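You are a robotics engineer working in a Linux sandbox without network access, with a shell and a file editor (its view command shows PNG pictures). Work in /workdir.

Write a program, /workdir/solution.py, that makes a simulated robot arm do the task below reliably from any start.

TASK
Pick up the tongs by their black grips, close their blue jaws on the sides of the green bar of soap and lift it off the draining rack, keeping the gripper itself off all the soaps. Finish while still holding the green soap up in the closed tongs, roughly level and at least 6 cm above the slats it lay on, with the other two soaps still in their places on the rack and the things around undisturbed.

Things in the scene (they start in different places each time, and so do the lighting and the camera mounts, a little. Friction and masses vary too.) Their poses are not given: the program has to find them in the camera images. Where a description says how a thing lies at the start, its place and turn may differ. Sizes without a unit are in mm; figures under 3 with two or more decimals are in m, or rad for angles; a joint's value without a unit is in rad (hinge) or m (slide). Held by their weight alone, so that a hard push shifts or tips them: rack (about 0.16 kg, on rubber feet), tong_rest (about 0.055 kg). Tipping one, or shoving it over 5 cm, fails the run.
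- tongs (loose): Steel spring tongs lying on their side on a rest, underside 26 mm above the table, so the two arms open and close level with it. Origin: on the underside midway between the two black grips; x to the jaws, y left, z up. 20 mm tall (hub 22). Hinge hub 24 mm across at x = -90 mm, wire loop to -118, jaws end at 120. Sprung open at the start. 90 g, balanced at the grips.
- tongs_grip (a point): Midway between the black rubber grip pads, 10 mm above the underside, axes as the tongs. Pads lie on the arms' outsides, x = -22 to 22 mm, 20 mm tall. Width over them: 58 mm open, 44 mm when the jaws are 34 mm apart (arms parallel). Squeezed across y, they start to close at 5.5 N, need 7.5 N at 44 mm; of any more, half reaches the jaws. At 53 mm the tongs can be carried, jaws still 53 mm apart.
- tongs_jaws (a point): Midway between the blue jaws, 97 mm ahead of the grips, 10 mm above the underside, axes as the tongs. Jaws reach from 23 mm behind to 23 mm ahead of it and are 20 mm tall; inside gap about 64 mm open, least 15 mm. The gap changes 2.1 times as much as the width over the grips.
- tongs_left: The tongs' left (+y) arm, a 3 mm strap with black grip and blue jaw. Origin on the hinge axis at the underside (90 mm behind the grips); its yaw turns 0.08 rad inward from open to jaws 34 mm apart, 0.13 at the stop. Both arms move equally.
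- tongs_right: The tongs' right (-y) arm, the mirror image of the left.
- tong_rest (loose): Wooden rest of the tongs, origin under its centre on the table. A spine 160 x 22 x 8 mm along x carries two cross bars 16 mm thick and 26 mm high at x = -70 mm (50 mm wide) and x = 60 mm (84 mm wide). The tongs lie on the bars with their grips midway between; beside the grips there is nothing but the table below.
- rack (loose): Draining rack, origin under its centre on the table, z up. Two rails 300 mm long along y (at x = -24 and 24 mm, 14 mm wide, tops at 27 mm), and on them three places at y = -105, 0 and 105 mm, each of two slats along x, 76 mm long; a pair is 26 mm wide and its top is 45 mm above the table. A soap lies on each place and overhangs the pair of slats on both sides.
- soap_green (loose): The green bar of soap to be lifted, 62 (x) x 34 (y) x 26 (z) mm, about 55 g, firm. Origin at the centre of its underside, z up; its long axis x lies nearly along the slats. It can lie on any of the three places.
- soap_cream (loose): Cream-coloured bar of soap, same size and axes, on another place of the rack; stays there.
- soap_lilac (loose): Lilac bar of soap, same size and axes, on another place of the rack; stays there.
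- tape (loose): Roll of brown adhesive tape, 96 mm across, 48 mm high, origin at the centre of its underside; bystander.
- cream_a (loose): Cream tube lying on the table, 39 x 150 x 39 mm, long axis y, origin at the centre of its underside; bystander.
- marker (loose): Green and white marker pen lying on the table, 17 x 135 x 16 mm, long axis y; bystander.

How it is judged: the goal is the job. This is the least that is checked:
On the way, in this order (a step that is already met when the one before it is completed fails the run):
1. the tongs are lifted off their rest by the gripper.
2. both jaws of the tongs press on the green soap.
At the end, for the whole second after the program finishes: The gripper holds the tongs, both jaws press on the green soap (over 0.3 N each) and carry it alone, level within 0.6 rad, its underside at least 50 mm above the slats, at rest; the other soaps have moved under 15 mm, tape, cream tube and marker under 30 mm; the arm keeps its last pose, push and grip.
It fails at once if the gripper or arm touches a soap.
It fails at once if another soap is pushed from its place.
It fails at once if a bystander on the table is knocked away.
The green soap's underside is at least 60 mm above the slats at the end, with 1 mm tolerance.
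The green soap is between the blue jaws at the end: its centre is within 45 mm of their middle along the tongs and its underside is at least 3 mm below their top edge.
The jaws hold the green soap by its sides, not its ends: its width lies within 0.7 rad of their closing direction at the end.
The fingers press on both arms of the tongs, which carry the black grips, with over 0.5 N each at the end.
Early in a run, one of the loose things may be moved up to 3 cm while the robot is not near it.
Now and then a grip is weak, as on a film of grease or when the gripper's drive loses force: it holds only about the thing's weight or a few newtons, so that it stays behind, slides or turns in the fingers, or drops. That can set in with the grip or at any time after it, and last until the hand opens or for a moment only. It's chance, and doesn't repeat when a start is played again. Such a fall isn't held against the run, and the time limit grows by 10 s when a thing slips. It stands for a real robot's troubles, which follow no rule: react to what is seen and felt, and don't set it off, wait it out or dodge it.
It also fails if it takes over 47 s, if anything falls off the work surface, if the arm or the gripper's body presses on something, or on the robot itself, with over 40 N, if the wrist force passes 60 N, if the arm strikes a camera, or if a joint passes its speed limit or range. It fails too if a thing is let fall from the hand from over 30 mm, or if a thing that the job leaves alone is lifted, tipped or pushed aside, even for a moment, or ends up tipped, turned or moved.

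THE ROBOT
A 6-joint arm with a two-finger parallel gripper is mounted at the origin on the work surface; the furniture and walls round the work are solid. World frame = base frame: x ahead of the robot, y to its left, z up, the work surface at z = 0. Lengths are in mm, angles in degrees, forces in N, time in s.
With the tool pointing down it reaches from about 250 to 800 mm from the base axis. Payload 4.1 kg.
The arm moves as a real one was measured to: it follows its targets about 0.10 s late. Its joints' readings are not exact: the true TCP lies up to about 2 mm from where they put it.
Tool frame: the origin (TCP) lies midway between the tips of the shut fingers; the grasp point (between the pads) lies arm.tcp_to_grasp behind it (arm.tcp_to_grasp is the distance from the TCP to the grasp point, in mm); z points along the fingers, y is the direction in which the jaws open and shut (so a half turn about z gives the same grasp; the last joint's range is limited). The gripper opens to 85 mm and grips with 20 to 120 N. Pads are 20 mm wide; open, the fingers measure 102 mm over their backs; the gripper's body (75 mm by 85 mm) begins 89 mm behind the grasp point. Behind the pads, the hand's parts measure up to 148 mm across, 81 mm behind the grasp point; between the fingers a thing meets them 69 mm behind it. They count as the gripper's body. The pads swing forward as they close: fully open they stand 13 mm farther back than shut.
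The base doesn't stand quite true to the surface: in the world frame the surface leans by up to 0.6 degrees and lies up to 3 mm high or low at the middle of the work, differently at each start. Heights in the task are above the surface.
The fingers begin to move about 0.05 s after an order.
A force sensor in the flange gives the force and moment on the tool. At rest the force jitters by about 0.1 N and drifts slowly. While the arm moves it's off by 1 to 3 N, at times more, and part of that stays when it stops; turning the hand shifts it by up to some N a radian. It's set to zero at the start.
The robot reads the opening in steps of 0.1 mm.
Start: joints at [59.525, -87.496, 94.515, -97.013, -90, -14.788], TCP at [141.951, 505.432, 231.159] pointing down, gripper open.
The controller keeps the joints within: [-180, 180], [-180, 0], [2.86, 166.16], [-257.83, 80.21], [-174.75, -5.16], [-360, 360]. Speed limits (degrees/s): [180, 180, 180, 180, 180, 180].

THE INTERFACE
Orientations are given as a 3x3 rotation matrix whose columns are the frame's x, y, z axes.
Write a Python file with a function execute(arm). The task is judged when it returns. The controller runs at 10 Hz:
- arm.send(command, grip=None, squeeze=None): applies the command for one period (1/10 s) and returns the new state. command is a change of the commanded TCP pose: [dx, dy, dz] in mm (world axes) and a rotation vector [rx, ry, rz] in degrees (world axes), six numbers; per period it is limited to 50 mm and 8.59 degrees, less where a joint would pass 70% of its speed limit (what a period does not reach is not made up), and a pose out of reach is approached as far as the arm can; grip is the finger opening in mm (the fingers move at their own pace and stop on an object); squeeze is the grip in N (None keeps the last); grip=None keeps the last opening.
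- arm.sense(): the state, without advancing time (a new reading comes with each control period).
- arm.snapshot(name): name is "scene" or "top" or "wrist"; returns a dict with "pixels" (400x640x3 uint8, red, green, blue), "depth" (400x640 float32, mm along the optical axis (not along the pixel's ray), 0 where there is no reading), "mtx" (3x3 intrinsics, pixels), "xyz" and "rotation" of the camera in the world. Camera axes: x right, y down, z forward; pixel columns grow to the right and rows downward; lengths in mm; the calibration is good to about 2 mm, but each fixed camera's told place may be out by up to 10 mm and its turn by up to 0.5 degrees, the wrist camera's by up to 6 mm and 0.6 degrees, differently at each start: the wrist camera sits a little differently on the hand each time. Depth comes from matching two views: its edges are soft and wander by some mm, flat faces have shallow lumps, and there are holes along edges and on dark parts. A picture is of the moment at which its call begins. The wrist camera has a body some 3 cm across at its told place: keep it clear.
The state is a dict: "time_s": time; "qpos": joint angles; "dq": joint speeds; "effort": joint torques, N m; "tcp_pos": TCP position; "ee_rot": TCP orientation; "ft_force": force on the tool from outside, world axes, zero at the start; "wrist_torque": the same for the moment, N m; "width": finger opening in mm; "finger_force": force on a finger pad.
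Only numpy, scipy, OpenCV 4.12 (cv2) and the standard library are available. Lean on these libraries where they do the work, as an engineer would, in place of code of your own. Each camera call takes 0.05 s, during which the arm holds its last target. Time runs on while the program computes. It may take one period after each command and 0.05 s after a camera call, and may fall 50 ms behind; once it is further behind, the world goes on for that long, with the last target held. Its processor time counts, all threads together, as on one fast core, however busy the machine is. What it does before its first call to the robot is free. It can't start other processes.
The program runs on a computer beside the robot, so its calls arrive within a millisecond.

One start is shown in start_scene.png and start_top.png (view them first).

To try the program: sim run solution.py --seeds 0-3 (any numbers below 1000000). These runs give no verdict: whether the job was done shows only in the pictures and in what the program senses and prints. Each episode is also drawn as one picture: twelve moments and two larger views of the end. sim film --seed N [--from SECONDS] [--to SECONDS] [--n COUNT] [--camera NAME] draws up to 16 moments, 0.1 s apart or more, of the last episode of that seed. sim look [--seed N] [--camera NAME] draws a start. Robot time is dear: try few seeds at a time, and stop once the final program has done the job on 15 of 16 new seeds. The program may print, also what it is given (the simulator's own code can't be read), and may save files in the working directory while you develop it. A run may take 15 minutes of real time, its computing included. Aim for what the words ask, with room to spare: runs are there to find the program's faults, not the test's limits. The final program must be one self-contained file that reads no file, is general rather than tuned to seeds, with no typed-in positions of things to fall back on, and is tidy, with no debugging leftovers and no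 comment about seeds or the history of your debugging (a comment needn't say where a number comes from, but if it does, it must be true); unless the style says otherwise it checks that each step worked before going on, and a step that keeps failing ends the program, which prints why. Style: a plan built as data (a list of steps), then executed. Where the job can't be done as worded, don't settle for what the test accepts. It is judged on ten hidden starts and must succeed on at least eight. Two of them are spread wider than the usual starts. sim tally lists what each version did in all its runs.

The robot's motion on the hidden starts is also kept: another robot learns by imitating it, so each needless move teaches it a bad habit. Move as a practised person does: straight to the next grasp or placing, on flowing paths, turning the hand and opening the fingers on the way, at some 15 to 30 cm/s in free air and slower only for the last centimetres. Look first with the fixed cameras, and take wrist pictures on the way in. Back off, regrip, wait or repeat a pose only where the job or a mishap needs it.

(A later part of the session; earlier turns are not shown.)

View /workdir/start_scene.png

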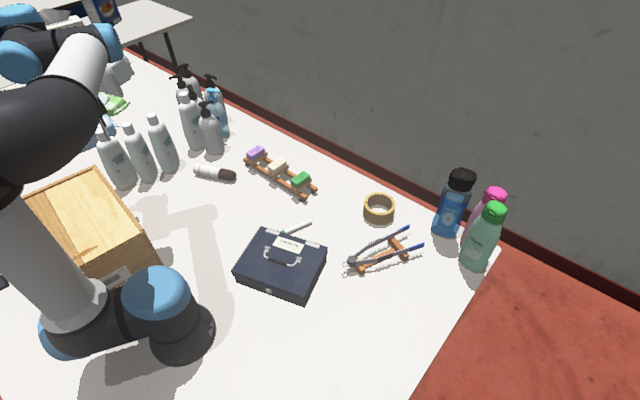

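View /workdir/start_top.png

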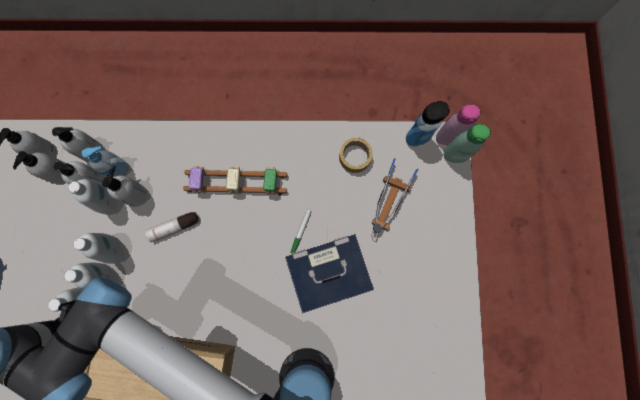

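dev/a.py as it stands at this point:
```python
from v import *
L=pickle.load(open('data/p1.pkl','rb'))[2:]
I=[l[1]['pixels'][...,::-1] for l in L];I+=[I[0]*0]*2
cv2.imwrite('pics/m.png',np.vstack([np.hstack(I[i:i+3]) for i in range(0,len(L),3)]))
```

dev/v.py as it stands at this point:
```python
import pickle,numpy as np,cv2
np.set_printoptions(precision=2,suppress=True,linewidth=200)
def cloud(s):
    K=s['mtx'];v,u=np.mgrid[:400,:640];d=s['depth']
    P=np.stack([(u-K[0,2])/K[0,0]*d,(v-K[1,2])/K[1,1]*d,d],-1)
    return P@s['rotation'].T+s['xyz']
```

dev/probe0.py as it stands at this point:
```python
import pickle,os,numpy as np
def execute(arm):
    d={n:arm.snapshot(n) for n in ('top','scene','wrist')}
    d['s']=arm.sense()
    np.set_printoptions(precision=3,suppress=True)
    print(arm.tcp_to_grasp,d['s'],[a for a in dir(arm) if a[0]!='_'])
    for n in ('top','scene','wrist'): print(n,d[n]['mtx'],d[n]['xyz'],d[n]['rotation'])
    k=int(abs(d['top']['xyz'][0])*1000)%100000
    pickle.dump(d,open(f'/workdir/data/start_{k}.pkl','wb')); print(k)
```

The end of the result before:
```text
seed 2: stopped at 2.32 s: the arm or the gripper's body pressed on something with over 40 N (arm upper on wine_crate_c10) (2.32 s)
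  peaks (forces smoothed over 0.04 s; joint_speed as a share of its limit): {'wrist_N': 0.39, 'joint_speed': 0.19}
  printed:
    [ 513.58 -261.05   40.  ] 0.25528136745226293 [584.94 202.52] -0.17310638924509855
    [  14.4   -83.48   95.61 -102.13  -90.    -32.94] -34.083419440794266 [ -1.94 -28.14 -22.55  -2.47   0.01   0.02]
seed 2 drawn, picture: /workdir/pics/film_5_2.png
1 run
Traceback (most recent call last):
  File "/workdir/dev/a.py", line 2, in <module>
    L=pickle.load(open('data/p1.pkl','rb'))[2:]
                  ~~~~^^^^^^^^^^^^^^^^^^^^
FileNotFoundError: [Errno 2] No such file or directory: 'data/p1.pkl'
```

```bash
cd /workdir; cat > dev/kin.py <<'E'
import pickle,numpy as np,cv2
from scipy.spatial.transform import Rotation as Ro
np.set_printoptions(precision=2,suppress=True,linewidth=200)
def fk(q):
    T=np.diag([-1.,-1,1,1])
    for t,d,a,al in zip(np.radians(q),(162.5,0,0,133.3,99.7,99.6),(0,-425,-392.2,0,0,0),(np.pi/2,0,0,np.pi/2,-np.pi/2,0)):
        c,s,ca,sa=np.cos(t),np.sin(t),np.cos(al),np.sin(al)
        T=T@np.array([[c,-s*ca,s*sa,a*c],[s,c*ca,-c*sa,a*s],[0,sa,ca,d],[0,0,0,1]])
    return T
class J:
    def __init__(s,arm):
        s.arm=arm;st=arm.sense();s.q=st['qpos'].copy();T=np.eye(4);T[:3,:3]=st['ee_rot'];T[:3,3]=st['tcp_pos'];s.tool=np.linalg.inv(fk(s.q))@T
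    def step(s,q):
        A=fk(s.q)@s.tool;B=fk(q)@s.tool;s.q=np.array(q,float)
        return s.arm.send(np.r_[B[:3,3]-A[:3,3],Ro.from_matrix(B[:3,:3]@A[:3,:3].T).as_rotvec(degrees=True)])
    def go(s,q,n,pr=False):
        q0=s.q.copy()
        for w in (1-np.cos(np.linspace(0,np.pi,n+1)[1:]))/2:
            st=s.step(q0+(np.array(q)-q0)*w)
            if pr:print('%.2f'%st['time_s'],st['qpos'][:3],st['effort'][:2])
        return st
E
cat > dev/a.py <<'E'
from kin import *
d=pickle.load(open('data/start_60267.pkl','rb'))
class A:
    def sense(s):return d['s']
j=J(A());print(j.tool)
for q in ([25,-85,85,-50,-90,-90],[25,-85,85,-50,-90,0],[25,-95,115,-65,-90,-90],[25,-100,120,-60,-90,0],[25,-85,115,-45,-90,-90],[25,-120,105,-50,-90,-90]):
    T=fk(q)@j.tool;B=Ro.from_euler('z',-25,degrees=True).as_matrix();print(q,B@T[:3,3],B@T[:3,2],B@(T@[76,22,-189,1])[:3])
E
python3 dev/a.py
```

```text
[[  0.     1.     0.    -0.65]
 [ -1.     0.    -0.    -0.28]
 [ -0.    -0.     1.   208.4 ]
 [  0.     0.     0.     1.  ]]
[25, -85, 85, -50, -90, -90] [307.14 133.58 286.27] [-0.64  0.   -0.77] [445.48 209.58 416.91]
[25, -85, 85, -50, -90, 0] [307.85 133.95 285.68] [-0.64  0.   -0.77] [487.55 111.95 381.61]
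[25, -95, 115, -65, -90, -90] [183.75 133.58 163.91] [-0.71  0.   -0.71] [332.95 209.58 282.  ]
[25, -100, 120, -60, -90, 0] [123.07 133.95 172.34] [-0.77 -0.   -0.64] [316.7  111.95 235.6 ]
[25, -85, 115, -45, -90, -90] [104.83 133.58 214.39] [-0.97  0.   -0.26] [293.08 209.58 242.06]
[25, -120, 105, -50, -90, -90] [125.94 133.58 311.07] [-0.42  0.   -0.91] [225.75 209.58 473.06]
```

```bash
cd /workdir; cat dev/kin.py > dev/probe2.py; cat >> dev/probe2.py <<'E'
def execute(arm):
    j=J(arm);log=[('w',arm.snapshot('wrist'),arm.sense())]
    for q,n in (([25,-90,95,-55,-90,-90],15),([25,-120,115,-55,-90,-90],10),([15,-130,113,-60,-90,-90],8)):
        j.go(q,n);j.go(q,2);log.append(('w',arm.snapshot('wrist'),arm.sense()))
    pickle.dump(log,open('/workdir/data/p2.pkl','wb'))
    j.go([-30,-130,113,-60,-90,-90],30,True)
E
sim run dev/probe2.py --seeds 2; cat > dev/a.py <<'E'
from v import *
L=pickle.load(open('data/p2.pkl','rb'))[1:]
cv2.imwrite('pics/m.png',cv2.resize(np.vstack([l[1]['pixels'][...,::-1] for l in L]),None,fx=1.6,fy=1.6))
E
python3 dev/a.py
```

View /workdir/pics/m.png

```text
seed 2: stopped at 5.67 s: the arm or the gripper's body pressed on something with over 40 N (arm upper on wine_crate_c10) (5.67 s)
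  peaks (forces smoothed over 0.04 s; joint_speed as a share of its limit): {'wrist_N': 1.14, 'joint_speed': 0.43}
  printed:
    4.20 [  14.84 -130.12  112.99] [-0.23  7.23]
    4.30 [  14.67 -130.12  112.99] [-0.59  7.29]
    4.40 [  14.27 -130.12  112.99] [-0.59  7.3 ]
    4.50 [  13.64 -130.12  112.99] [-0.52  7.31]
    4.60 [  12.77 -130.12  112.99] [-0.45  7.31]
    4.70 [  11.67 -130.12  112.99] [-0.37  7.3 ]
    4.80 [  10.37 -130.12  112.99] [-0.28  7.31]
    4.90 [   8.87 -130.12  112.99] [-0.2   7.31]
    5.00 [   7.19 -130.12  112.99] [-0.11  7.3 ]
    5.10 [   5.34 -130.12  112.99] [-0.01  7.31]
    5.20 [   3.36 -130.12  112.99] [0.1  7.29]
    5.30 [   1.25 -130.12  112.99] [0.17 7.29]
    5.40 [  -0.96 -130.12  112.99] [0.26 7.28]
    5.50 [  -3.23 -130.11  112.99] [0.36 7.28]
    5.60 [  -5.56 -130.11  112.99] [0.45 7.28]
seed 2 drawn, picture: /workdir/pics/film_6_2.png
1 run
```

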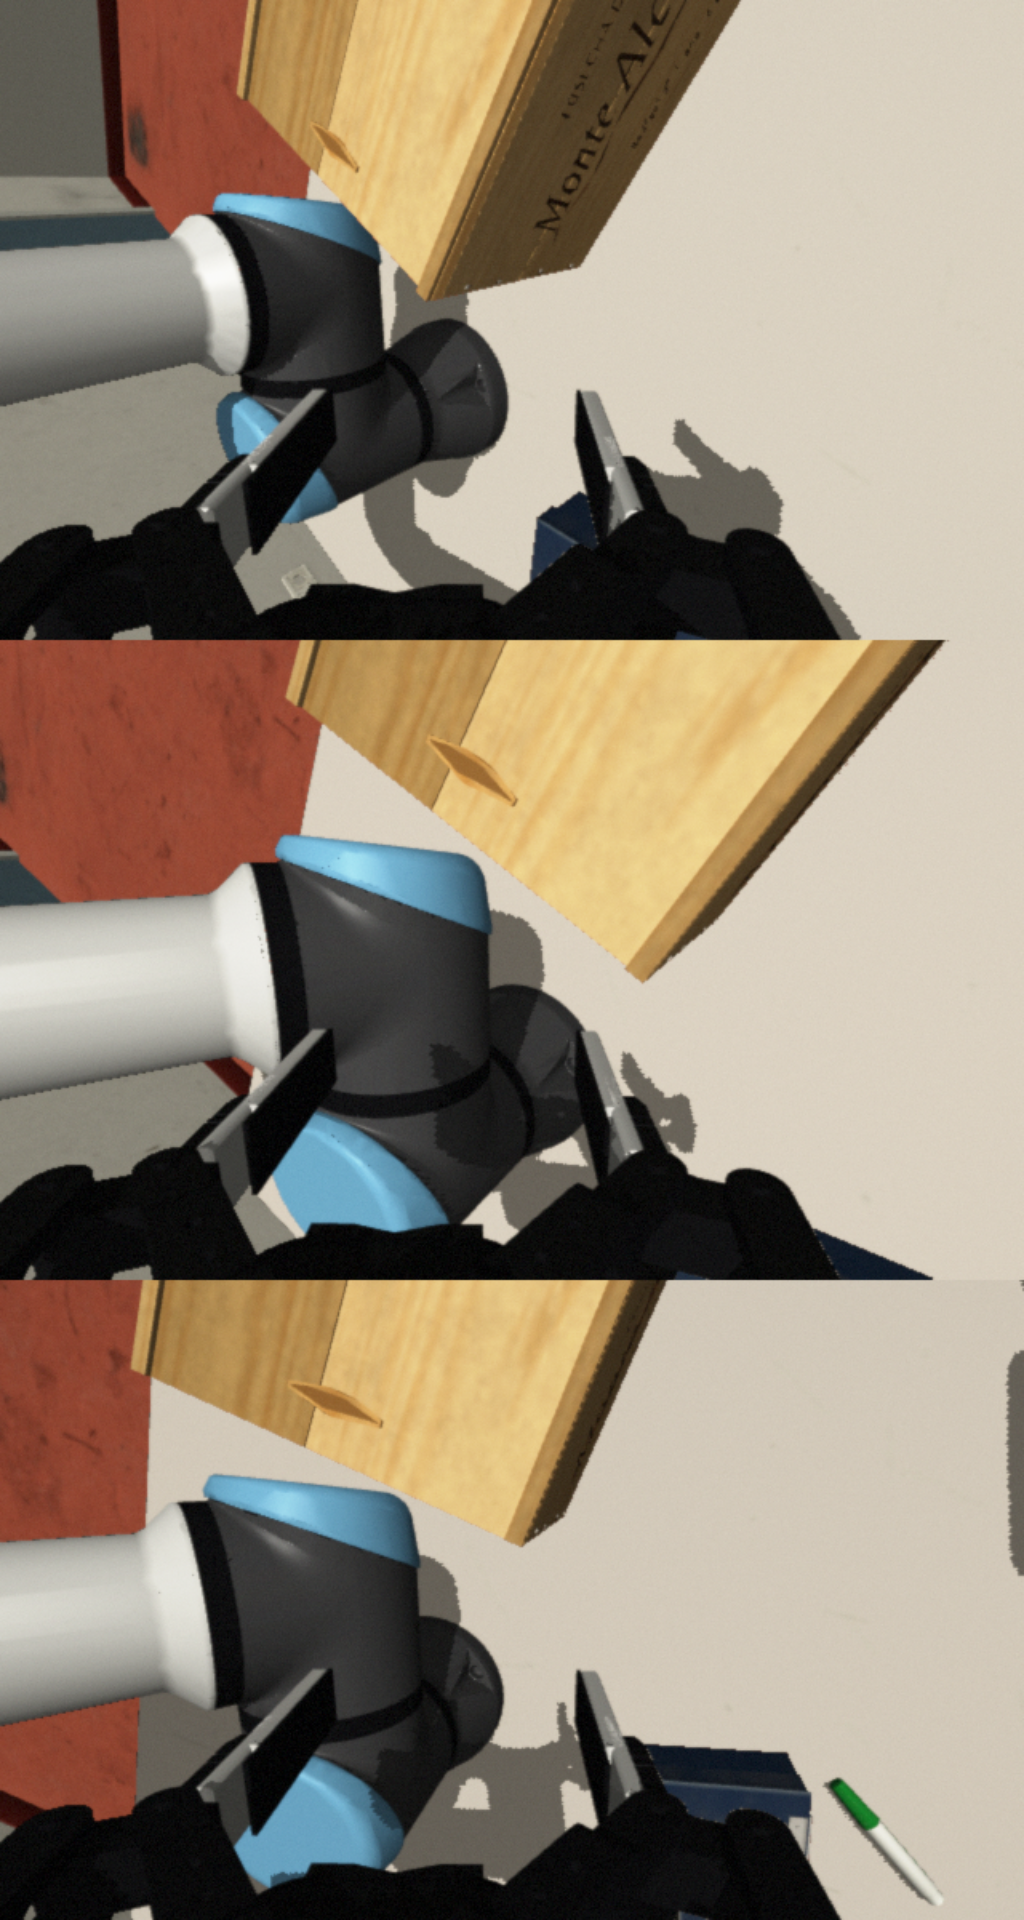

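```bash
cd /workdir; cat > dev/a.py <<'E'
from v import *
from scipy.spatial.transform import Rotation as Ro
L=pickle.load(open('data/p2.pkl','rb'))[1:]
im=np.full((1000,1400,3),255,'u1')
for (_,s,st),col in zip(L,((255,0,0),(0,160,0),(0,0,255))):
    P=cloud(s)+st['ee_rot']@[3.7,-1.3,0];f=s['pixels'].astype(float);ok=s['depth']>0
    B=P@Ro.from_euler('ZY',[st['qpos'][0],0],degrees=True).as_matrix()-[0,0,162.5]
    B=B@Ro.from_euler('y',st['qpos'][1]+90,degrees=True).as_matrix()
    m=cv2.erode((ok&(f[...,2]>f[...,0]+30)&(B[...,1]>150)).astype('u1'),np.ones((3,3)))>0
    for p in B[m]: cv2.circle(im,(int(350+p[2]*5),int(300-(p[1]-170)*5)),1,col,-1);cv2.circle(im,(int(1050+p[2]*5),int(350-p[0]*5)),1,col,-1)
    m=cv2.erode((ok&(f[...,0]>f[...,2]*1.3)&(P[...,2]>150)).astype('u1'),np.ones((2,2)))>0
    W=P[m];W=W[W[:,1]<260]
    print('top',np.percentile(W[:,2],[10,50,90]),[(x,round(np.percentile(W[abs(W[:,0]-x)<4,1],1),1)) for x in range(-50,90,20)])
    for p in W: cv2.circle(im,(int(600+p[0]*5),int(950-(p[1]-190)*5)),1,col,-1)
for k in range(0,1400,50): im[:,k]=180;im[k%1000]=180
cv2.imwrite('pics/m.png',im)
E
python3 dev/a.py
cat dev/kin.py > dev/probe3.py; cat >> dev/probe3.py <<'E'
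def execute(arm):
    d={n:arm.snapshot(n) for n in ('top','scene','wrist')};d['s']=arm.sense();j=J(arm)
    k=int(abs(d['top']['xyz'][0])*1000)%100000;print(k)
    pickle.dump(d,open(f'/workdir/data/start_{k}.pkl','wb'))
    q=np.array([32,-70,70,-90,-90,-15.]);j.go(q,9)
    for i in range(24):
        q[0]-=1;s=j.step(q);print('%.2f %.2f %.1f |'%(s['time_s'],s['qpos'][0],s['effort'][0]),end='')
E
sim run dev/probe3.py --seeds 0-7 | grep -v peaks | sed -E 's/^ .*(.{70})$/\1/'
```

View /workdir/pics/m.png

```text
top [166.34 168.34 170.97] [(-50, np.float64(216.7)), (-30, np.float64(215.1)), (-10, np.float64(207.9)), (10, np.float64(206.7)), (30, np.float64(203.3)), (50, np.float64(200.4)), (70, np.float64(201.6))]
top [167.44 168.53 171.37] [(-50, np.float64(214.7)), (-30, np.float64(213.0)), (-10, np.float64(209.9)), (10, np.float64(207.8)), (30, np.float64(205.3)), (50, np.float64(203.0)), (70, np.float64(199.4))]
top [167.01 168.24 170.36] [(-50, np.float64(214.0)), (-30, np.float64(212.7)), (-10, np.float64(210.7)), (10, np.float64(207.1)), (30, np.float64(203.5)), (50, np.float64(165.0)), (70, np.float64(200.8))]
seed 0: stopped at 2.70 s: the arm or the gripper's body pressed on something with over 40 N (arm upper on wine_crate_c10) (2.7 s)
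  printed:
    54537
0.0 |2.35 20.74 0.0 |2.45 19.72 0.0 |2.55 18.69 0.0 |2.65 17.67 -1.1 |
seed 1: stopped at 2.89 s: the arm or the gripper's body pressed on something with over 40 N (arm upper on wine_crate_c10) (2.89 s)
  printed:
    60267
0.0 |2.55 18.69 0.0 |2.65 17.66 0.0 |2.75 16.64 0.0 |2.85 15.62 -2.4 |
seed 2: stopped at 2.73 s: the arm or the gripper's body pressed on something with over 40 N (arm upper on wine_crate_c10) (2.73 s)
  printed:
    36488
0.1 |2.35 20.74 0.0 |2.45 19.72 0.1 |2.55 18.69 0.0 |2.65 17.66 -0.2 |
seed 3: stopped at 3.01 s: the arm or the gripper's body pressed on something with over 40 N (arm upper on wine_crate_c10) (3.01 s)
  printed:
    40105
0.4 |2.65 17.66 0.4 |2.75 16.64 0.4 |2.85 15.61 0.2 |2.95 14.59 -1.9 |
seed 4: stopped at 2.88 s: the arm or the gripper's body pressed on something with over 40 N (arm upper on wine_crate_c10) (2.88 s)
  printed:
    60016
0.1 |2.55 18.69 0.1 |2.65 17.66 0.1 |2.75 16.64 0.1 |2.85 15.62 -2.7 |
seed 5: stopped at 2.68 s: the arm or the gripper's body pressed on something with over 40 N (arm upper on wine_crate_c10) (2.68 s)
  printed:
    28073
 |2.35 20.74 -0.0 |2.45 19.72 -0.0 |2.55 18.69 -0.1 |2.65 17.67 -3.4 |
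seed 6: stopped at 2.78 s: the arm or the gripper's body pressed on something with over 40 N (arm upper on wine_crate_c10) (2.78 s)
  printed:
    43637
 |2.45 19.72 -0.1 |2.55 18.69 -0.0 |2.65 17.66 -0.0 |2.75 16.64 -2.7 |
seed 7: stopped at 2.68 s: the arm or the gripper's body pressed on something with over 40 N (arm upper on wine_crate_c10) (2.68 s)
  printed:
    43157
0.1 |2.35 20.74 0.1 |2.45 19.72 0.1 |2.55 18.69 0.1 |2.65 17.67 -3.2 |
seed 0 drawn, picture: /workdir/pics/film_14_0.png
seed 1 drawn, picture: /workdir/pics/film_14_1.png
seed 2 drawn, picture: /workdir/pics/film_14_2.png
seed 3 drawn, picture: /workdir/pics/film_14_3.png
seed 4 drawn, picture: /workdir/pics/film_14_4.png
seed 5 drawn, picture: /workdir/pics/film_14_5.png
seed 6 drawn, picture: /workdir/pics/film_14_6.png
seed 7 drawn, picture: /workdir/pics/film_14_7.png
8 run
```

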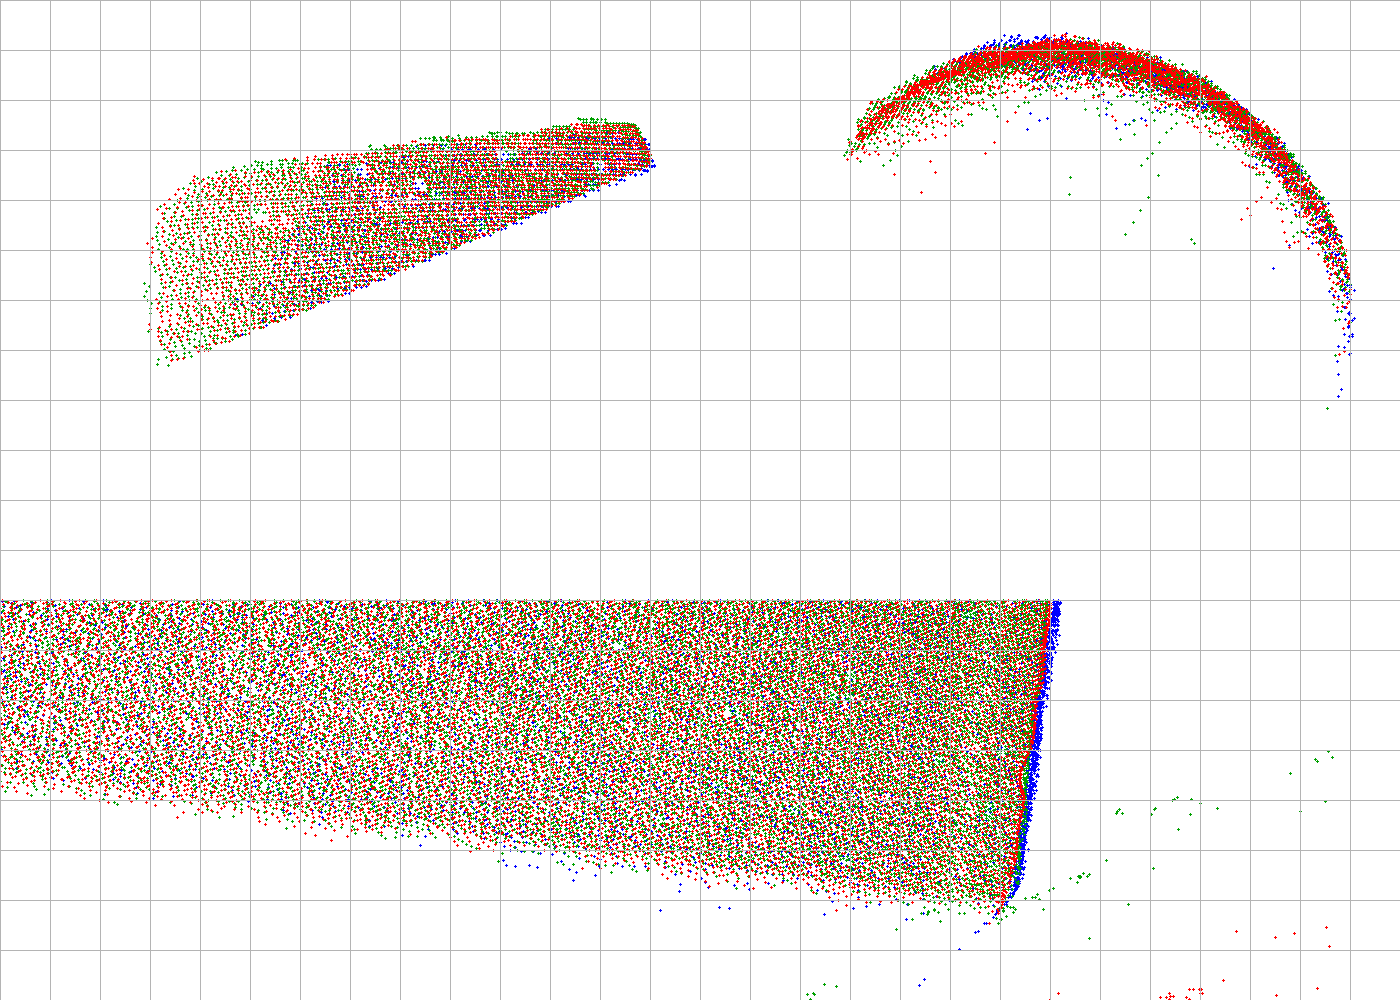

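```bash
cd /workdir; cat dev/kin.py > dev/probe4.py; cat >> dev/probe4.py <<'E'
def Q(p,l): return [p,l-90,70-l,-70,-90,-15]
def creep(j,l,p,end,step):
    s=j.go(Q(p,l),max(3,int(max(abs(j.q[0]-p),abs(j.q[1]+90-l))/3)));s=j.go(Q(p,l),2);e=s['effort'][0];p0=p
    while (end-p)*step>0:
        p+=step;s=j.step(Q(p,l))
        if (s['effort'][0]-e)*np.sign(step)>.6 and abs(p-p0)>2.5*abs(step):
            print('lean',l,'from',p0,'CONTACT',s['qpos'][:2],round(s['effort'][0]-e,2),s['time_s']);j.step(Q(p-np.sign(step)*1.5,l));return False
    print('lean',l,'free',p0,end,s['time_s']);return True
def execute(arm):
    j=J(arm);j.go(Q(25,-35),12)
    for l in(-10,-18,-25,-32):
        creep(j,l,15,3,-.3);j.go(Q(15,l),4)
    j.go(Q(15,-40),4);j.go(Q(-3,-40),7)
    creep(j,-35,-3.5,-12,-.12);j.go(Q(-4.5,-35),3)
    creep(j,-15,-5,-12,-.12)
    p=j.q[0]+.5
    creep(j,-15,p,6,.25);j.go(Q(p,-15),4)
    creep(j,0,p,-14,-.12)
    creep(j,0,p,6,.12)
    p=j.q[0]-1;j.go(Q(p,0),3)
    creep(j,15,p,6,.12)
    p=j.q[0];creep(j,15,p,-25,-.25);j.go(Q(p,15),4)
    creep(j,30,p-.5,6,.12)
    creep(j,30,p-1,-35,-.4)
E
sim run dev/probe4.py --seeds 5
```

```text
seed 5: stopped at 46.23 s: the arm or the gripper's body pressed on something with over 40 N (arm upper on wine_crate_c10) (46.23 s)
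  peaks (forces smoothed over 0.04 s; joint_speed as a share of its limit): {'wrist_N': 2.08, 'joint_speed': 0.28}
  printed:
    lean -10 from 15 CONTACT [   9.87 -100.  ] -0.68 4.0
    lean -18 free 15 3 9.0
    lean -25 free 15 3 13.9
    lean -32 free 15 3 18.8
    lean -35 from -3.5 CONTACT [  -6.99 -125.  ] -1.08 23.8
    lean -15 from -5 CONTACT [  -9.81 -105.  ] -0.98 29.1
    lean -15 from -7.919999999999989 CONTACT [   4.85 -105.  ] 0.62 34.9
    lean 0 from -7.919999999999989 CONTACT [-12.97 -90.  ] -0.82 40.4
    lean 0 from -7.919999999999989 CONTACT [ -2.87 -90.  ] 0.71 45.3
seed 5 drawn, picture: /workdir/pics/film_15_5.png
1 run
```

```bash
cd /workdir; mkdir -p src; cat > src/1_arm.py <<'E'
"""Pick up the tongs and lift the green soap off the rack with them.

Lengths are in mm and angles in radians. A pose is a 4x4 matrix. The tongs' frame lies midway
between the grips at half their height; the soap's frame lies at the centre of its underside.
The job itself is the list PLAN at the end of the file.
"""
from collections import namedtuple

import cv2
import numpy as np
from scipy import ndimage
from scipy.interpolate import CubicSpline
from scipy.linalg import solveh_banded
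from scipy.optimize import least_squares
from scipy.spatial import cKDTree
from scipy.spatial.transform import Rotation

cv2.setNumThreads(0)
inv, norm = np.linalg.inv, np.linalg.norm
DEG = np.pi / 180
UP = np.array([0., 0., 1.])
PERIOD = 0.1

# Tongs, soap and rack
JAW_X, HUB_X = 97., -90.
SOAP_SIZE = np.array([62., 34., 26.])
SLAT_HEIGHT, REST_HEIGHT = 45., 26.


class StepFailed(Exception):
    """A step did not work. `resume` names the step to go on with (None: the same one)."""

    def __init__(self, why, resume=None):
        super().__init__(why)
        self.resume = resume


# ---------------------------------------------------------------- geometry

def pose(position=(0, 0, 0), yaw=0., pitch=0., roll=0.):
    """One pose or a stack of them. A positive pitch dips the x axis."""
    angles = np.stack(np.broadcast_arrays(yaw, pitch, roll), -1)
    result = np.tile(np.eye(4), angles.shape[:-1] + (1, 1))
    result[..., :3, :3] = Rotation.from_euler("ZYX", angles).as_matrix()
    result[..., :3, 3] = position
    return result


def shifted(frame, offset):
    result = frame.copy()
    result[..., :3, 3] += offset
    return result


def transform(frame, points):
    return np.atleast_2d(points) @ frame[..., :3, :3].swapaxes(-1, -2) + frame[..., None, :3, 3]


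def difference(start, end):
    """Shift and rotation vector, in world axes, that lead from one pose to another."""
    turn = Rotation.from_matrix(end[:3, :3] @ start[:3, :3].T)
    return np.r_[end[:3, 3] - start[:3, 3], turn.as_rotvec()]


def displaced(frame, change):
    """The inverse of `difference`."""
    result = shifted(frame, change[:3])
    result[:3, :3] = Rotation.from_rotvec(change[3:]).as_matrix() @ frame[:3, :3]
    return result


def heading(frame):
    return np.arctan2(frame[1, 0], frame[0, 0])


# ---------------------------------------------------------------- the arm

SHOULDER_Z, UPPER_ARM, FOREARM, WRIST_SIDE, WRIST_LINK, TOOL = 163., 425., 392., 134., 100., 308.5
# Working ranges, inside the controller's, in which the arm stays clear of itself.
JOINT_LOW = np.array([-170, -135, 15, -215, -150, -300]) * DEG
JOINT_HIGH = np.array([170, -15, 152, -45, -30, 300]) * DEG

# Balls (x, y, z, radius) that cover the hand and its camera, and the tongs.
HAND_BALLS = np.array([[0, 40, -18, 15], [0, -40, -18, 15], [0, 45, -55, 22], [0, -45, -55, 22],
                       [0, 48, -100, 28], [0, -48, -100, 28], [0, 0, -135, 48], [0, 0, -210, 45],
                       [76, 22, -189, 22]], float)
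TONGS_BALLS = np.array([[-105, 0, 0, 14], [-55, 0, 0, 18], [108, 30, 0, 14], [108, -30, 0, 14]], float)
WRIST_RADIUS = 60.

# The cell's fixed crate stands within the sweep of the shoulder housing. The housing's end cap is
# slanted, so it passes only if the upper arm leans back on one side and forward on the other.
# The figures are fitted to light touches in the tightest of the starts that were measured.
CRATE_PAN, CRATE_DISTANCE = -7.95 * DEG, 205.
CAP_REACH, CAP_SLANT, CAP_RADIUS = 201.3, 8.3, 49.
SHOULDER_MARGIN = 1.8


def shoulder_gap(q):
    """Gap between the shoulder housing and the crate."""
    swing, lean = q[..., 0] - CRATE_PAN, q[..., 1] + np.pi / 2
    rim = CAP_SLANT * np.sin(lean) * np.cos(swing) + CAP_RADIUS * np.sin(swing)
    return CRATE_DISTANCE - CAP_REACH * np.cos(swing) - np.abs(rim)


def lean_clear(q, margin):
    """The joints with the upper arm leant just as far as the crate demands."""
    swing = q[..., 0] - CRATE_PAN
    room = CRATE_DISTANCE - margin - CAP_REACH * np.cos(swing)
    low, high = (np.arcsin(np.clip((side * room - CAP_RADIUS * np.sin(swing))
                                   / (CAP_SLANT * np.abs(np.cos(swing))), -1, 1)) for side in (-1, 1))
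    change = np.clip(q[..., 1], low - np.pi / 2, high - np.pi / 2) - q[..., 1]
    return q + change[..., None] * np.array([0, 1, -1, 0, 0, 0])


def arm_axes(pan):
    c, s = np.cos(pan), np.sin(pan)
    return np.stack([c, s, 0 * c], -1), np.stack([-s, c, 0 * c], -1)


def turned(a, b, angle):
    return np.cos(angle)[..., None] * a + np.sin(angle)[..., None] * b


def forward(q):
    """TCP pose and the centres of the three wrist joints."""
    out, side = arm_axes(q[..., 0])
    bend = np.cumsum(q[..., 1:4], -1)
    wrist1 = (SHOULDER_Z * UP + UPPER_ARM * turned(out, -UP, bend[..., 0])
              + FOREARM * turned(out, -UP, bend[..., 1]))
    link, normal = turned(-UP, -out, bend[..., 2]), turned(out, -UP, bend[..., 2])
    wrist2 = wrist1 + WRIST_SIDE * side
    wrist3 = wrist2 + WRIST_LINK * link
    z = turned(side, normal, q[..., 4])
    x = turned(link, -turned(normal, -side, q[..., 4]), q[..., 5])
    tcp = np.tile(np.eye(4), q.shape[:-1] + (1, 1))
    tcp[..., :3, :] = np.stack([x, np.cross(z, x), z, wrist3 + TOOL * z], -1)
    return tcp, np.stack([wrist1, wrist2, wrist3], -2)


def joints(tcp):
    """Joints, elbow up, for TCP poses; NaN where out of reach."""
    def dot(a, b):
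        return np.sum(a * b, -1)

    x, z = tcp[..., :3, 0], tcp[..., :3, 2]
    wrist3 = tcp[..., :3, 3] - TOOL * z
    with np.errstate(invalid="ignore", divide="ignore"):
        q1 = np.arctan2(wrist3[..., 1], wrist3[..., 0]) - np.arcsin(WRIST_SIDE / norm(wrist3[..., :2], axis=-1))
        out, side = arm_axes(q1)
        q5 = -np.arccos(dot(z, side))
        bend = np.arctan2(-dot(z, out), -z[..., 2]) - np.pi / 2
        link, normal = turned(-UP, -out, bend), turned(out, -UP, bend)
        q6 = np.arctan2(-dot(x, turned(normal, -side, q5)), dot(x, link))
        wrist2 = wrist3 - WRIST_LINK * link
        reach, rise = dot(wrist2, out), wrist2[..., 2] - SHOULDER_Z
        q3 = np.arccos((reach ** 2 + rise ** 2 - UPPER_ARM ** 2 - FOREARM ** 2) / (2 * UPPER_ARM * FOREARM))
        q2 = -np.arctan2(rise, reach) - np.arctan2(FOREARM * np.sin(q3), UPPER_ARM + FOREARM * np.cos(q3))
    return np.stack([q1, q2, q3, bend - q2 - q3, q5, q6], -1)


def attainable(tcp, margin=SHOULDER_MARGIN):
    q = joints(tcp)
    return (shoulder_gap(q) >= margin) & np.all((q > JOINT_LOW) & (q < JOINT_HIGH), -1)


def body_balls(q, held):
    """Centres and radii of the balls round wrist, hand and tongs (`held`: their pose in the hand)."""
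    tcp, wrists = forward(q)
    balls = HAND_BALLS
    if held is not None:
        balls = np.r_[balls, np.c_[transform(held, TONGS_BALLS[:, :3]), TONGS_BALLS[:, 3]]]
    return np.concatenate([wrists, transform(tcp, balls[:, :3])], -2), np.r_[[WRIST_RADIUS] * 3, balls[:, 3]]


def clearance(q, held, obstacles):
    """Least distance from wrist, hand and tongs to the obstacle points or the table."""
    centres, radii = body_balls(q, held)
    distance = obstacles.query(centres, distance_upper_bound=120)[0]
    return np.min(np.minimum(distance, centres[..., 2]) - radii, -1)


# ---------------------------------------------------------------- paths

KNOTS = 36
TRAVEL_MARGIN = 35.
TURN_COST, JOINT_COST = 170., 70.      # mm of travel that one radian is worth
SPEED, TURN_SPEED, JOINT_SPEED, ACCELERATION = 290., 65 * DEG, 90 * DEG, 800.


def line(start, end):
    """Joint path along a straight line."""
    change = difference(start, end)
    count = 3 + int(norm(change[:3]) / 15 + norm(change[3:]) / 0.1)
    return joints(np.array([displaced(start, share * change) for share in np.linspace(0, 1, count)]))


def motion_coordinates(q):
    """Coordinates in which a path's length and bends are measured."""
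    tcp = forward(q)[0]
    axes = tcp[..., :3, :3].reshape(q.shape[:-1] + (9,))
    return np.concatenate([tcp[..., :3, 3], axes * TURN_COST / np.sqrt(2), q * JOINT_COST], -1)


def connect(lead_out, lead_in, held, obstacles):
    """A short, smooth, collision-free joint path that joins two given pieces.

    Damped Gauss-Newton on the knots between them; its normal equations are banded.
    """
    def violations(q, nearest):
        centres, radii = body_balls(q, held)
        near = TRAVEL_MARGIN + radii - np.minimum(norm(centres - nearest, axis=-1), centres[..., 2])
        crate = SHOULDER_MARGIN - shoulder_gap(q)[..., None]
        beyond = np.maximum(JOINT_LOW - q, q - JOINT_HIGH)
        return np.concatenate([2 * near, 150 * crate, 1000 * beyond], -1)

    def evaluate(q):
        index = obstacles.query(body_balls(q, held)[0], distance_upper_bound=105)[1]
        nearest, place = points[index], motion_coordinates(q)
        excess = np.maximum(violations(q, nearest)[free], 0)
        return np.sum(place * (stiffness @ place)) + np.sum(excess ** 2), nearest

    def one_step_beyond(piece):
        if len(piece) == 1:
            return piece[0]
        return piece[0] + (piece[1] - piece[0]) * 20 / norm(np.diff(motion_coordinates(piece[:2]), axis=0))

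    points = np.r_[obstacles.data, [1e4 * UP]]
    guess = lean_clear(np.linspace(lead_out[-1], lead_in[0], 200), SHOULDER_MARGIN)
    guess[0], guess[-1] = lead_out[-1], lead_in[0]
    length = np.r_[0, np.cumsum(norm(np.diff(motion_coordinates(guess), axis=0), axis=1) + 1e-6)]
    count = int(np.clip(length[-1] / 22, 4, KNOTS))
    knots = np.transpose([np.interp(np.linspace(0, length[-1], count), length, column) for column in guess.T])
    q = np.r_[[one_step_beyond(lead_out[::-1])], knots, [one_step_beyond(lead_in)]]
    free, size = slice(2, -2), count - 2
    first, second = (np.diff(np.eye(len(q)), order, axis=0) for order in (1, 2))
    stiffness = first.T @ first + 5 * second.T @ second

    cost, nearest = evaluate(q)
    damping, nudges = 1e4, np.r_[np.zeros((1, 6)), 1e-5 * np.eye(6)]
    for _ in range(45):
        probes = q[free, None] + nudges
        place, excess = motion_coordinates(probes), violations(probes, nearest[free, None])
        excess = excess * (excess[:, :1] > 0)
        d_place, d_excess = (place[:, 1:] - place[:, :1]) / 1e-5, (excess[:, 1:] - excess[:, :1]) / 1e-5
        gradient = (np.einsum("kjf,kf->kj", d_place, (stiffness @ motion_coordinates(q))[free])
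                    + np.einsum("kjf,kf->kj", d_excess, excess[:, 0]))
        hessian = np.tensordot(d_place, d_place, (2, 2)) * stiffness[free, None, free, None]
        hessian[range(size), :, range(size)] += d_excess @ d_excess.swapaxes(1, 2) + damping * np.eye(6)
        hessian = hessian.reshape(6 * size, -1)
        bands = np.zeros((min(18, 6 * size), 6 * size))
        for k, band in enumerate(bands):
            band[k:] = np.diagonal(hessian, k)
        step = solveh_banded(bands, -gradient.ravel()).reshape(size, 6)
        for share in (1, 0.4, 0.12, 0.03):
            trial = q.copy()
            trial[free] = lean_clear(q[free] + share * step, SHOULDER_MARGIN - 0.15)
            trial_cost, trial_nearest = evaluate(trial)
            if trial_cost < cost:
                break
        else:
            break
        settled = share == 1 and trial_cost > 0.998 * cost
        q, cost, nearest = trial, trial_cost, trial_nearest
        damping *= 0.4 if share == 1 else 2
        if settled:
            break
    if clearance(q[free], held, obstacles).min() < min(10, clearance(q[[1, -2]], held, obstacles).min() - 3):
        raise StepFailed("no free path found")
    return np.r_[lead_out, q[free], lead_in]


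def timed(path, start_speed=SPEED, end_speed=SPEED):
    """TCP poses, one a period, along a joint path. The two speeds hold for its outermost centimetres."""
    length = np.r_[0, np.cumsum(norm(np.diff(motion_coordinates(path), axis=0), axis=1) + 1e-6)]
    spline = CubicSpline(length, path)
    s, ds = np.linspace(0, length[-1], 300, retstep=True)
    tangent = np.gradient(motion_coordinates(spline(s)), ds, axis=0)
    bend = norm(np.gradient(tangent, ds, axis=0), axis=1)
    speed = 1 / np.max([norm(tangent[:, :3], axis=1) / SPEED,
                        norm(tangent[:, 3:12], axis=1) / (TURN_COST * TURN_SPEED),
                        np.abs(tangent[:, 12:]).max(1) / (JOINT_COST * JOINT_SPEED),
                        np.sqrt(bend / (1.5 * ACCELERATION)),
                        1 / (start_speed + 4 * s), 1 / (end_speed + 2.2 * s[::-1])], 0)
    speed[[0, -1]] = 0
    speed = np.sqrt(np.min(speed ** 2 + 2 * ACCELERATION * np.abs(s[:, None] - s), 1))
    time = np.r_[0, np.cumsum(2 * ds / (speed[1:] + speed[:-1]))]
    ticks = np.linspace(0, time[-1], int(np.ceil(time[-1] / PERIOD)) + 1)[1:]
    return forward(spline(np.interp(ticks, time, s)))[0]

E
cat > src/2_see.py <<'E'

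# ---------------------------------------------------------------- pictures

class View:
    """A colour and depth picture together with the pose of its camera."""

    def __init__(self, shot, correction=(0, 0, 0)):
        self.pixels, self.depth, self.mtx = shot["pixels"], shot["depth"], np.asarray(shot["mtx"])
        self.camera = pose(np.add(shot["xyz"], correction))
        self.camera[:3, :3] = shot["rotation"]

    def rays(self, rows, cols):
        return np.c_[cols, rows, np.ones(len(rows))] @ (self.camera[:3, :3] @ inv(self.mtx)).T

    def points(self, rows, cols):
        return self.camera[:3, 3] + self.rays(rows, cols) * self.depth[rows, cols, None]

    def at_height(self, rows, cols, height):
        rays = self.rays(rows, cols)
        return self.camera[:3, 3] + rays * (height - self.camera[2, 3]) / rays[:, 2:]

    def project(self, points):
        """Rows and columns at which world points appear."""
        image = transform(inv(self.camera), points) @ self.mtx.T
        return image[..., 1] / image[..., 2], image[..., 0] / image[..., 2]

    def cloud(self, mask=True, stride=1, edge=None):
        """World points of the masked pixels, without those at depth steps larger than `edge`."""
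        mask = mask & (self.depth > 0)
        if edge:
            kernel = np.ones((3, 3), np.uint8)
            nearest = cv2.erode(np.where(self.depth > 0, self.depth, np.float32(1e5)), kernel)
            mask &= cv2.dilate(self.depth, kernel) - nearest < edge
        rows, cols = np.nonzero(mask[::stride, ::stride])
        return self.points(rows * stride, cols * stride)

    def dominance(self, channel):
        """How far one colour channel exceeds the other two, whatever the brightness."""
        planes = list(cv2.split(self.pixels))
        own = planes.pop(channel).astype(np.float32)
        other = np.maximum(*planes)
        return (own - other) / (own + other + 20)

    def table_height(self, near):
        """Height of the table at a place, from a plane fitted to its points."""
        points = self.cloud(stride=8)
        points = points[np.abs(points[:, 2]) < 30]
        if len(points) < 50:
            return 0.
        design = np.c_[points[:, :2] - near[:2], np.ones(len(points))]
        plane = np.array([0, 0, np.median(points[:, 2])])
        for tolerance in (10, 5, 3):
            keep = np.abs(design @ plane - points[:, 2]) < tolerance
            plane = np.linalg.lstsq(design[keep], points[keep, 2], rcond=None)[0]
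        return plane[2]


GREEN, BLUE = 1, 2


def blobs(mask, least):
    """Rows and columns of each connected patch of at least so many pixels."""
    count, labels, stats, _ = cv2.connectedComponentsWithStats(mask.astype(np.uint8))
    for label in 1 + np.flatnonzero(stats[1:count, cv2.CC_STAT_AREA] >= least):
        left, top, width, height = stats[label, :4]
        rows, cols = np.nonzero(labels[top:top + height, left:left + width] == label)
        yield rows + top, cols + left


def outline(points):
    """Centre, length, width and direction (within 90 degrees of x) of the rectangle round points."""
    centre, (a, b), angle = cv2.minAreaRect(points[:, :2].astype(np.float32))
    direction = (angle + (90 if a >= b else 0)) % 180 - 90
    return np.array(centre), max(a, b), min(a, b), direction * DEG


def obstacle_points(view, q):
    """Points of whatever stands on the table, without the robot (joints q), one per centimetre cell."""
    points = view.cloud(stride=2, edge=45)
    points = points[(points[:, 2] > 18) & (points[:, 2] < 300) & (norm(points[:, :2], axis=1) > 215)
                    & (norm(points[:, :2], axis=1) < 950)]
    for centre, radius in zip(*body_balls(q, None)):
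        points = points[norm(points - centre, axis=1) > radius + 35]
    return points[np.unique(np.floor(points / 10) @ [1e6, 1e3, 1], return_index=True)[1]]


def spot_tongs(view):
    """Rough pose of the open tongs: two thin blue jaws side by side, with a hub behind them."""
    blue = cv2.morphologyEx(np.maximum(view.dominance(BLUE), 0), cv2.MORPH_TOPHAT, np.ones((9, 9), np.uint8))
    jaws = []
    for rows, cols in blobs(blue > 0.045, 7):
        heights = view.points(rows, cols)[view.depth[rows, cols] > 0, 2]
        if len(heights) and -15 < np.median(heights) < 130:
            height = np.percentile(heights, 80)
            centre, length, width, direction = outline(view.at_height(rows, cols, height))
            if 25 < length < 75 and width < 30:
                jaws.append((rows.mean(), cols.mean(), height, direction, blue[rows, cols].mean()))
    grey = cv2.blur(view.pixels.max(2), (3, 3)).astype(np.float32)
    best, best_score = None, 0
    for left in jaws:
        for right in jaws:
            rows, cols, heights, directions, strengths = np.transpose([left, right])
            a, b = view.at_height(rows, cols, max(heights.mean(), 10))
            yaw = np.arctan2(*(a - b)[1::-1]) - np.pi / 2
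            if not 55 < norm(a - b) < 85 or np.abs(np.sin(directions - yaw)).max() > 0.45:
                continue
            tongs = pose((a + b) / 2, yaw) @ pose((-JAW_X, 0, 0))
            across = np.arange(-16., 17, 4)
            hub, beside = ([ndimage.map_coordinates(grey, view.project(transform(
                tongs, np.c_[0 * across + HUB_X, across + y, 0 * across + 10])), order=1, mode="nearest")
                for y in sides] for sides in ((-5, 5), (-35, 35)))
            contrast = 1 - np.max(hub, 0) / (np.max(beside, 0) + 1)
            splay = np.sin(2 * (directions[0] - directions[1]))
            score = strengths.min() * (max(contrast.max(), 0.05) + 0.5 * np.clip(splay, -0.3, 0.3))
            if score > best_score:
                best, best_score = tongs, score
    return best


def find_soap(view, near=None):
    """Pose of the green soap, from a green top face of the right size."""
    found = []
    for rows, cols in blobs(view.dominance(GREEN) > 0.06, 80):
        seen = view.depth[rows, cols] > 0
        if seen.sum() < 40:
            continue
        points = view.points(rows[seen], cols[seen])
        top = np.median(points[points[:, 2] > np.percentile(points[:, 2], 80) - 4, 2])
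        centre, length, width, direction = outline(points[points[:, 2] > top - 12])
        misfit = abs(length - SOAP_SIZE[0]) + abs(width - SOAP_SIZE[1])
        if misfit < 22 and 15 < top < 125 and (near is None or norm(centre - near[:2]) < 70):
            found.append((misfit, pose((*centre, top - SOAP_SIZE[2]), direction)))
    return min(found, key=lambda entry: entry[0])[1] if found else None

E
cat > dev/a.py <<'E'
exec(open('src/1_arm.py').read()+open('src/2_see.py').read())
import glob,pickle,time
np.set_printoptions(precision=1,suppress=True,linewidth=200)
for f in sorted(glob.glob('data/start_*.pkl')):
    d=pickle.load(open(f,'rb'));q=d['s']['qpos']*DEG
    T=forward(q)[0];print(f,((T[:3,3]-d['s']['tcp_pos'])*100),abs(T[:3,:3]-d['s']['ee_rot']).max(),abs(joints(T)-q).max())
    P=[]
    for n in('top','scene'):
        t0=time.process_time();v=View(d[n]);v.camera[2,3]-=v.table_height(np.array([500,0]));t=spot_tongs(v);s=find_soap(v);P.append(obstacle_points(v,q))
        print('  ',n,*[None if x is None else (x[:3,3],round(heading(x)/DEG)) for x in(t,s)],len(P[-1]),round(time.process_time()-t0,3))
        if n=='top':tg=t
    ob=cKDTree(np.vstack(P))
    for ph in(0,45):
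        G=tg@pose((0,0,-10),0,-ph*DEG,np.pi);t0=time.process_time()
        p=connect(q[None],line(shifted(G,60*UP),G),None,ob);t1=time.process_time();tt=timed(p,end_speed=40)
        print('  ',attainable(G),round(t1-t0,3),len(tt),shoulder_gap(joints(tt)).min(),clearance(p[:-7],None,ob).min())
        if '36488' in f:
            for a in tt[::2]:print(a[:3,3],Rotation.from_matrix(a[:3,:3]@np.diag([1,-1,-1])).as_euler('ZYX',degrees=True),joints(a)/DEG)
E
OMP_NUM_THREADS=1 python3 dev/a.py
```

```text
data/start_28073.pkl [0.  0.  2.6] 9.992007221626409e-16 5.551115123125783e-17
   top (array([ 421.2, -297.9,   21.6]), 11) (array([576.2,  69. ,  47. ]), -9) 2939 0.036
   scene (array([ 429. , -286.4,   27.5]), 7) (array([578.1,  71.5,  41.3]), -29) 3273 0.034
Traceback (most recent call last):
  File "/workdir/dev/a.py", line 15, in <module>
    p=connect(q[None],line(shifted(G,60*UP),G),None,ob);t1=time.process_time();tt=timed(p,end_speed=40)
  File "<string>", line 253, in connect
numpy.linalg.LinAlgError: 1th leading minor not positive definite
```

```bash
cd /workdir; sed -i 's/for k, band in enumerate(bands):/for k, band in enumerate(bands[::-1]):/' src/1_arm.py; OMP_NUM_THREADS=1 python3 dev/a.py
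```

```text
data/start_28073.pkl [0.  0.  2.6] 9.992007221626409e-16 5.551115123125783e-17
   top (array([ 421.2, -297.9,   21.6]), 11) (array([576.2,  69. ,  47. ]), -9) 2939 0.033
   scene (array([ 429. , -286.4,   27.5]), 7) (array([578.1,  71.5,  41.3]), -29) 3273 0.037
   True 0.035 43 1.6810173314982233 42.75516130592416
   True 0.04 46 1.6461556745467512 34.55574980051243
data/start_36488.pkl [0.  0.  2.6] 1.1102230246251565e-15 5.551115123125783e-17
   top (array([ 516.3, -263.6,   23.2]), 15) (array([584.6, 202.3,  50.1]), -10) 3144 0.032
   scene (array([ 507.1, -234. ,   25.1]), 6) (array([573.4, 206.3,  45. ]), -20) 3388 0.036
   True 0.038 43 1.677670748032071 31.57948761734025
[143.7 502.5 232.4] [74.  -0.1  0.1] [ 59.1 -87.9  94.8 -97.  -89.9 -14.9]
[157.4 478.1 239.3] [71.8 -0.9  0.8] [ 55.7 -91.3  97.4 -96.7 -89.  -16.1]
[179.4 429.3 239.1] [68.  -2.2  1.1] [ 49.4 -97.6 103.5 -97.5 -88.2 -18.6]
[200.6 377.1 232.4] [64.  -3.4  1. ] [  42.1 -104.   109.9  -98.6  -87.8  -21.9]
[221.1 325.  223.6] [59.9 -4.5  0.6] [  33.7 -110.1  115.6  -99.3  -87.5  -26.1]
[241.9 273.2 213.7] [55.7 -5.3  0.1] [  24.3 -115.3  120.3  -99.5  -87.1  -31.3]
[264.1 222.2 202.9] [51.4 -5.4 -0. ] [  14.  -118.6  123.5  -99.2  -86.8  -37.2]
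[290.2 173.3 191.1] [47.2 -3.7  1.1] [   4.2 -117.7  124.1  -98.3  -86.7  -43. ]
[321.7 128.1 178. ] [43.7  1.1  3.5] [  -2.6 -111.1  121.1  -96.7  -88.4  -46.3]
[355.7  84.9 164. ] [40.9  7.4  6. ] [  -6.8 -101.6  115.6  -94.6  -91.4  -47.2]
[390.4  42.4 149.6] [38.7 14.1  8.4] [ -9.8 -91.4 108.5 -91.4 -94.8 -46.8]
[424.8  -0.2 134.9] [36.8 20.6 10.5] [-12.3 -81.4 100.3 -87.4 -98.2 -45.6]
[457.9 -43.9 120.4] [34.9 26.1 12.3] [ -14.9  -72.    91.6  -82.9 -101.   -44.2]
[488.1 -89.8 106.9] [32.3 29.8 13.2] [ -17.9  -64.3   83.4  -79.3 -103.   -43.2]
[ 510.4 -139.9   97.3] [27.9 28.5 11.8] [ -22.2  -61.    79.5  -80.6 -103.2  -43.8]
[ 518.  -193.6   95. ] [21.6 18.9  7.1] [-29.  -65.6  85.7 -92.5 -99.8 -47.9]
[ 517.9 -237.    91.3] [17.1  7.8  2.7] [ -35.7  -71.2   94.8 -106.7  -94.5  -52.3]
[ 516.4 -262.2   77.2] [14.9  0.4  0.1] [ -40.1  -73.6  101.7 -117.7  -90.3  -55.1]
[ 516.3 -263.6   51.2] [14.8 -0.  -0. ] [ -40.4  -72.   104.  -122.   -90.   -55.2]
[ 516.3 -263.6   31.7] [14.8 -0.  -0. ] [ -40.4  -70.5  105.2 -124.7  -90.   -55.2]
[ 516.3 -263.6   19. ] [14.8  0.   0. ] [ -40.4  -69.5  106.  -126.6  -90.   -55.2]
[ 516.3 -263.6   13.2] [14.8  0.   0. ] [ -40.4  -69.   106.4 -127.4  -90.   -55.2]
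   True 0.044 46 1.715608372563822 30.806166036661942
[144.2 502.9 232. ] [74.  -0.3  0.2] [ 59.  -88.   94.9 -97.2 -89.8 -15. ]
[161.6 481.4 236.1] [71.9 -2.4  1.3] [ 54.9 -91.7  98.6 -98.8 -88.  -16.9]
[189.4 436.5 232.3] [68.1 -6.2  2.7] [  46.9  -98.9  106.6 -102.5  -85.2  -21.1]
[216.1 387.2 222.1] [64.  -9.9  3.8] [  37.4 -106.1  114.7 -105.8  -82.2  -26.4]
[242.1 338.  209.6] [ 59.8 -13.2   4.8] [  26.6 -112.5  121.6 -107.5  -78.8  -33. ]
[269.2 289.9 195.6] [ 55.5 -15.6   6.1] [  14.6 -117.   126.4 -107.3  -75.3  -40.6]
[299.9 244.4 180.3] [ 51.4 -16.    8.4] [   3.3 -117.1  128.2 -105.5  -72.5  -48.6]
[336.1 203.7 163.4] [ 48.4 -12.8  11.7] [  -3.8 -110.4  125.3 -103.2  -72.8  -53.8]
[374.7 165.5 146.2] [46.7 -7.8 15.3] [  -7.7 -100.6  119.3 -100.4  -74.9  -56.6]
[413.8 127.7 129. ] [45.7 -2.2 19.2] [-10.4 -90.  111.2 -96.3 -77.6 -58.1]
[452.1  88.9 112.3] [45.2  2.9 23.3] [-12.7 -79.6 102.  -91.  -80.2 -59.2]
[488.   47.6  96.5] [44.5  6.9 27.3] [-15.5 -70.1  92.4 -85.2 -82.1 -60.2]
[519.8   2.4  82.8] [42.9  8.9 30. ] [-18.9 -62.6  84.  -80.9 -83.2 -61.2]
[538.1 -47.9  76.3] [38.   5.4 28.7] [-24.5 -61.9  83.7 -83.8 -81.5 -63.3]
[541.4 -99.   78. ] [31.  -3.6 22.9] [-32.1 -68.   92.5 -95.2 -76.9 -66.1]
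[ 538.4 -142.1   82.2] [ 25.5 -13.1  17.2] [ -39.5  -74.2  102.2 -107.2  -71.3  -68.8]
[ 532.9 -182.4   86.3] [ 21.  -23.   11.7] [ -47.2  -79.2  111.7 -119.6  -64.5  -71.2]
[ 526.  -221.1   88.5] [ 17.5 -33.2   6.3] [ -55.   -82.   120.8 -132.9  -56.5  -73.2]
[ 518.8 -253.8   83.4] [ 15.3 -42.2   1.5] [ -61.8  -81.2  128.3 -146.7  -48.7  -74.1]
[ 516.3 -263.6   63.4] [ 14.8 -45.   -0. ] [ -63.9  -77.7  131.4 -154.7  -46.1  -74.3]
[ 516.3 -263.6   39.6] [ 14.8 -45.    0. ] [ -63.9  -74.1  132.3 -159.3  -46.1  -74.3]
[ 516.3 -263.6   24.2] [ 14.8 -45.   -0. ] [ -63.9  -71.7  132.8 -162.2  -46.1  -74.3]
[ 516.3 -263.6   15.4] [ 14.8 -45.    0. ] [ -63.9  -70.3  133.  -163.8  -46.1  -74.3]
data/start_40105.pkl [0.  0.  2.6] 9.992007221626409e-16 5.551115123125783e-17
   top (array([ 584.2, -229.4,   23.2]), 0) (array([660.4, -28.4,  45.5]), -1) 2964 0.027
   scene (array([ 585.5, -205.8,   34.6]), -5) (array([665.3, -19.6,  45.4]), 0) 3206 0.029
   True 0.038 42 1.708329637096318 49.904354251287955
   True 0.054 46 1.6396385674203273 31.205636732013403
data/start_43157.pkl [0.  0.  2.6] 1.1102230246251565e-15 5.551115123125783e-17
   top (array([ 590. , -199.6,   24.2]), 7) (array([503.2,  69.1,  47.3]), -6) 3014 0.03
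   scene (array([ 586.3, -174.9,   27.4]), -3) (array([498.9,  62.2,  46.2]), -16) 3332 0.03
   True 0.018 42 1.7056084624875556 33.411021490971414
   True 0.071 45 1.6603084386179976 29.205569532105002
data/start_43637.pkl [0.  0.  2.6] 1.1102230246251565e-15 5.551115123125783e-17
   top (array([ 478. , -236.5,   23.5]), 28) (array([556.1, 202. ,  45.8]), -6) 2980 0.028
   scene (array([ 491.9, -216.5,   19.1]), 27) (array([558.7, 212.5,  44.3]), -4) 3412 0.026
   True 0.041 42 1.7028504558205029 35.7749584301195
   True 0.034 44 1.6425009116594609 40.58842190387787
data/start_54537.pkl [0.  0.  2.6] 1.1102230246251565e-15 5.551115123125783e-17
   top (array([ 471.7, -403. ,   25. ]), -12) (array([520.8,  81.4,  44.6]), -8) 2984 0.027
   scene (array([ 466.8, -389.2,   29.7]), -19) (array([513.5,  77.9,  45.6]), -12) 3344 0.027
   True 0.019 46 1.668351179573361 32.52492434350916
   True 0.034 50 1.6104457014562676 32.62146319037807
data/start_60016.pkl [0.  0.  2.6] 1.1102230246251565e-15 5.551115123125783e-17
   top (array([ 449.3, -363.3,   25.9]), 7) (array([569.9, 276.3,  42.9]), -8) 2844 0.026
   scene (array([ 459.4, -347.2,   27. ]), 0) (array([572.2, 280.3,  43.1]), -8) 3286 0.028
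   True 0.023 45 1.7432987322725761 43.99185119782339
   True 0.054 48 1.5071149283074714 44.548158083498386
data/start_60267.pkl [0.  0.  2.6] 1.1102230246251565e-15 5.551115123125783e-17
   top (array([ 510.2, -178.9,   16.4]), -17) (array([585.4, 268.2,  42.2]), 20) 2923 0.024
   scene (array([ 527.2, -172.9,   31.1]), -26) (array([600.4, 258.5,  40.4]), 16) 3412 0.029
   True 0.07 41 1.759520862103221 39.34487973104154
   False 0.072 44 1.2147820242501792 28.15322387993092
```

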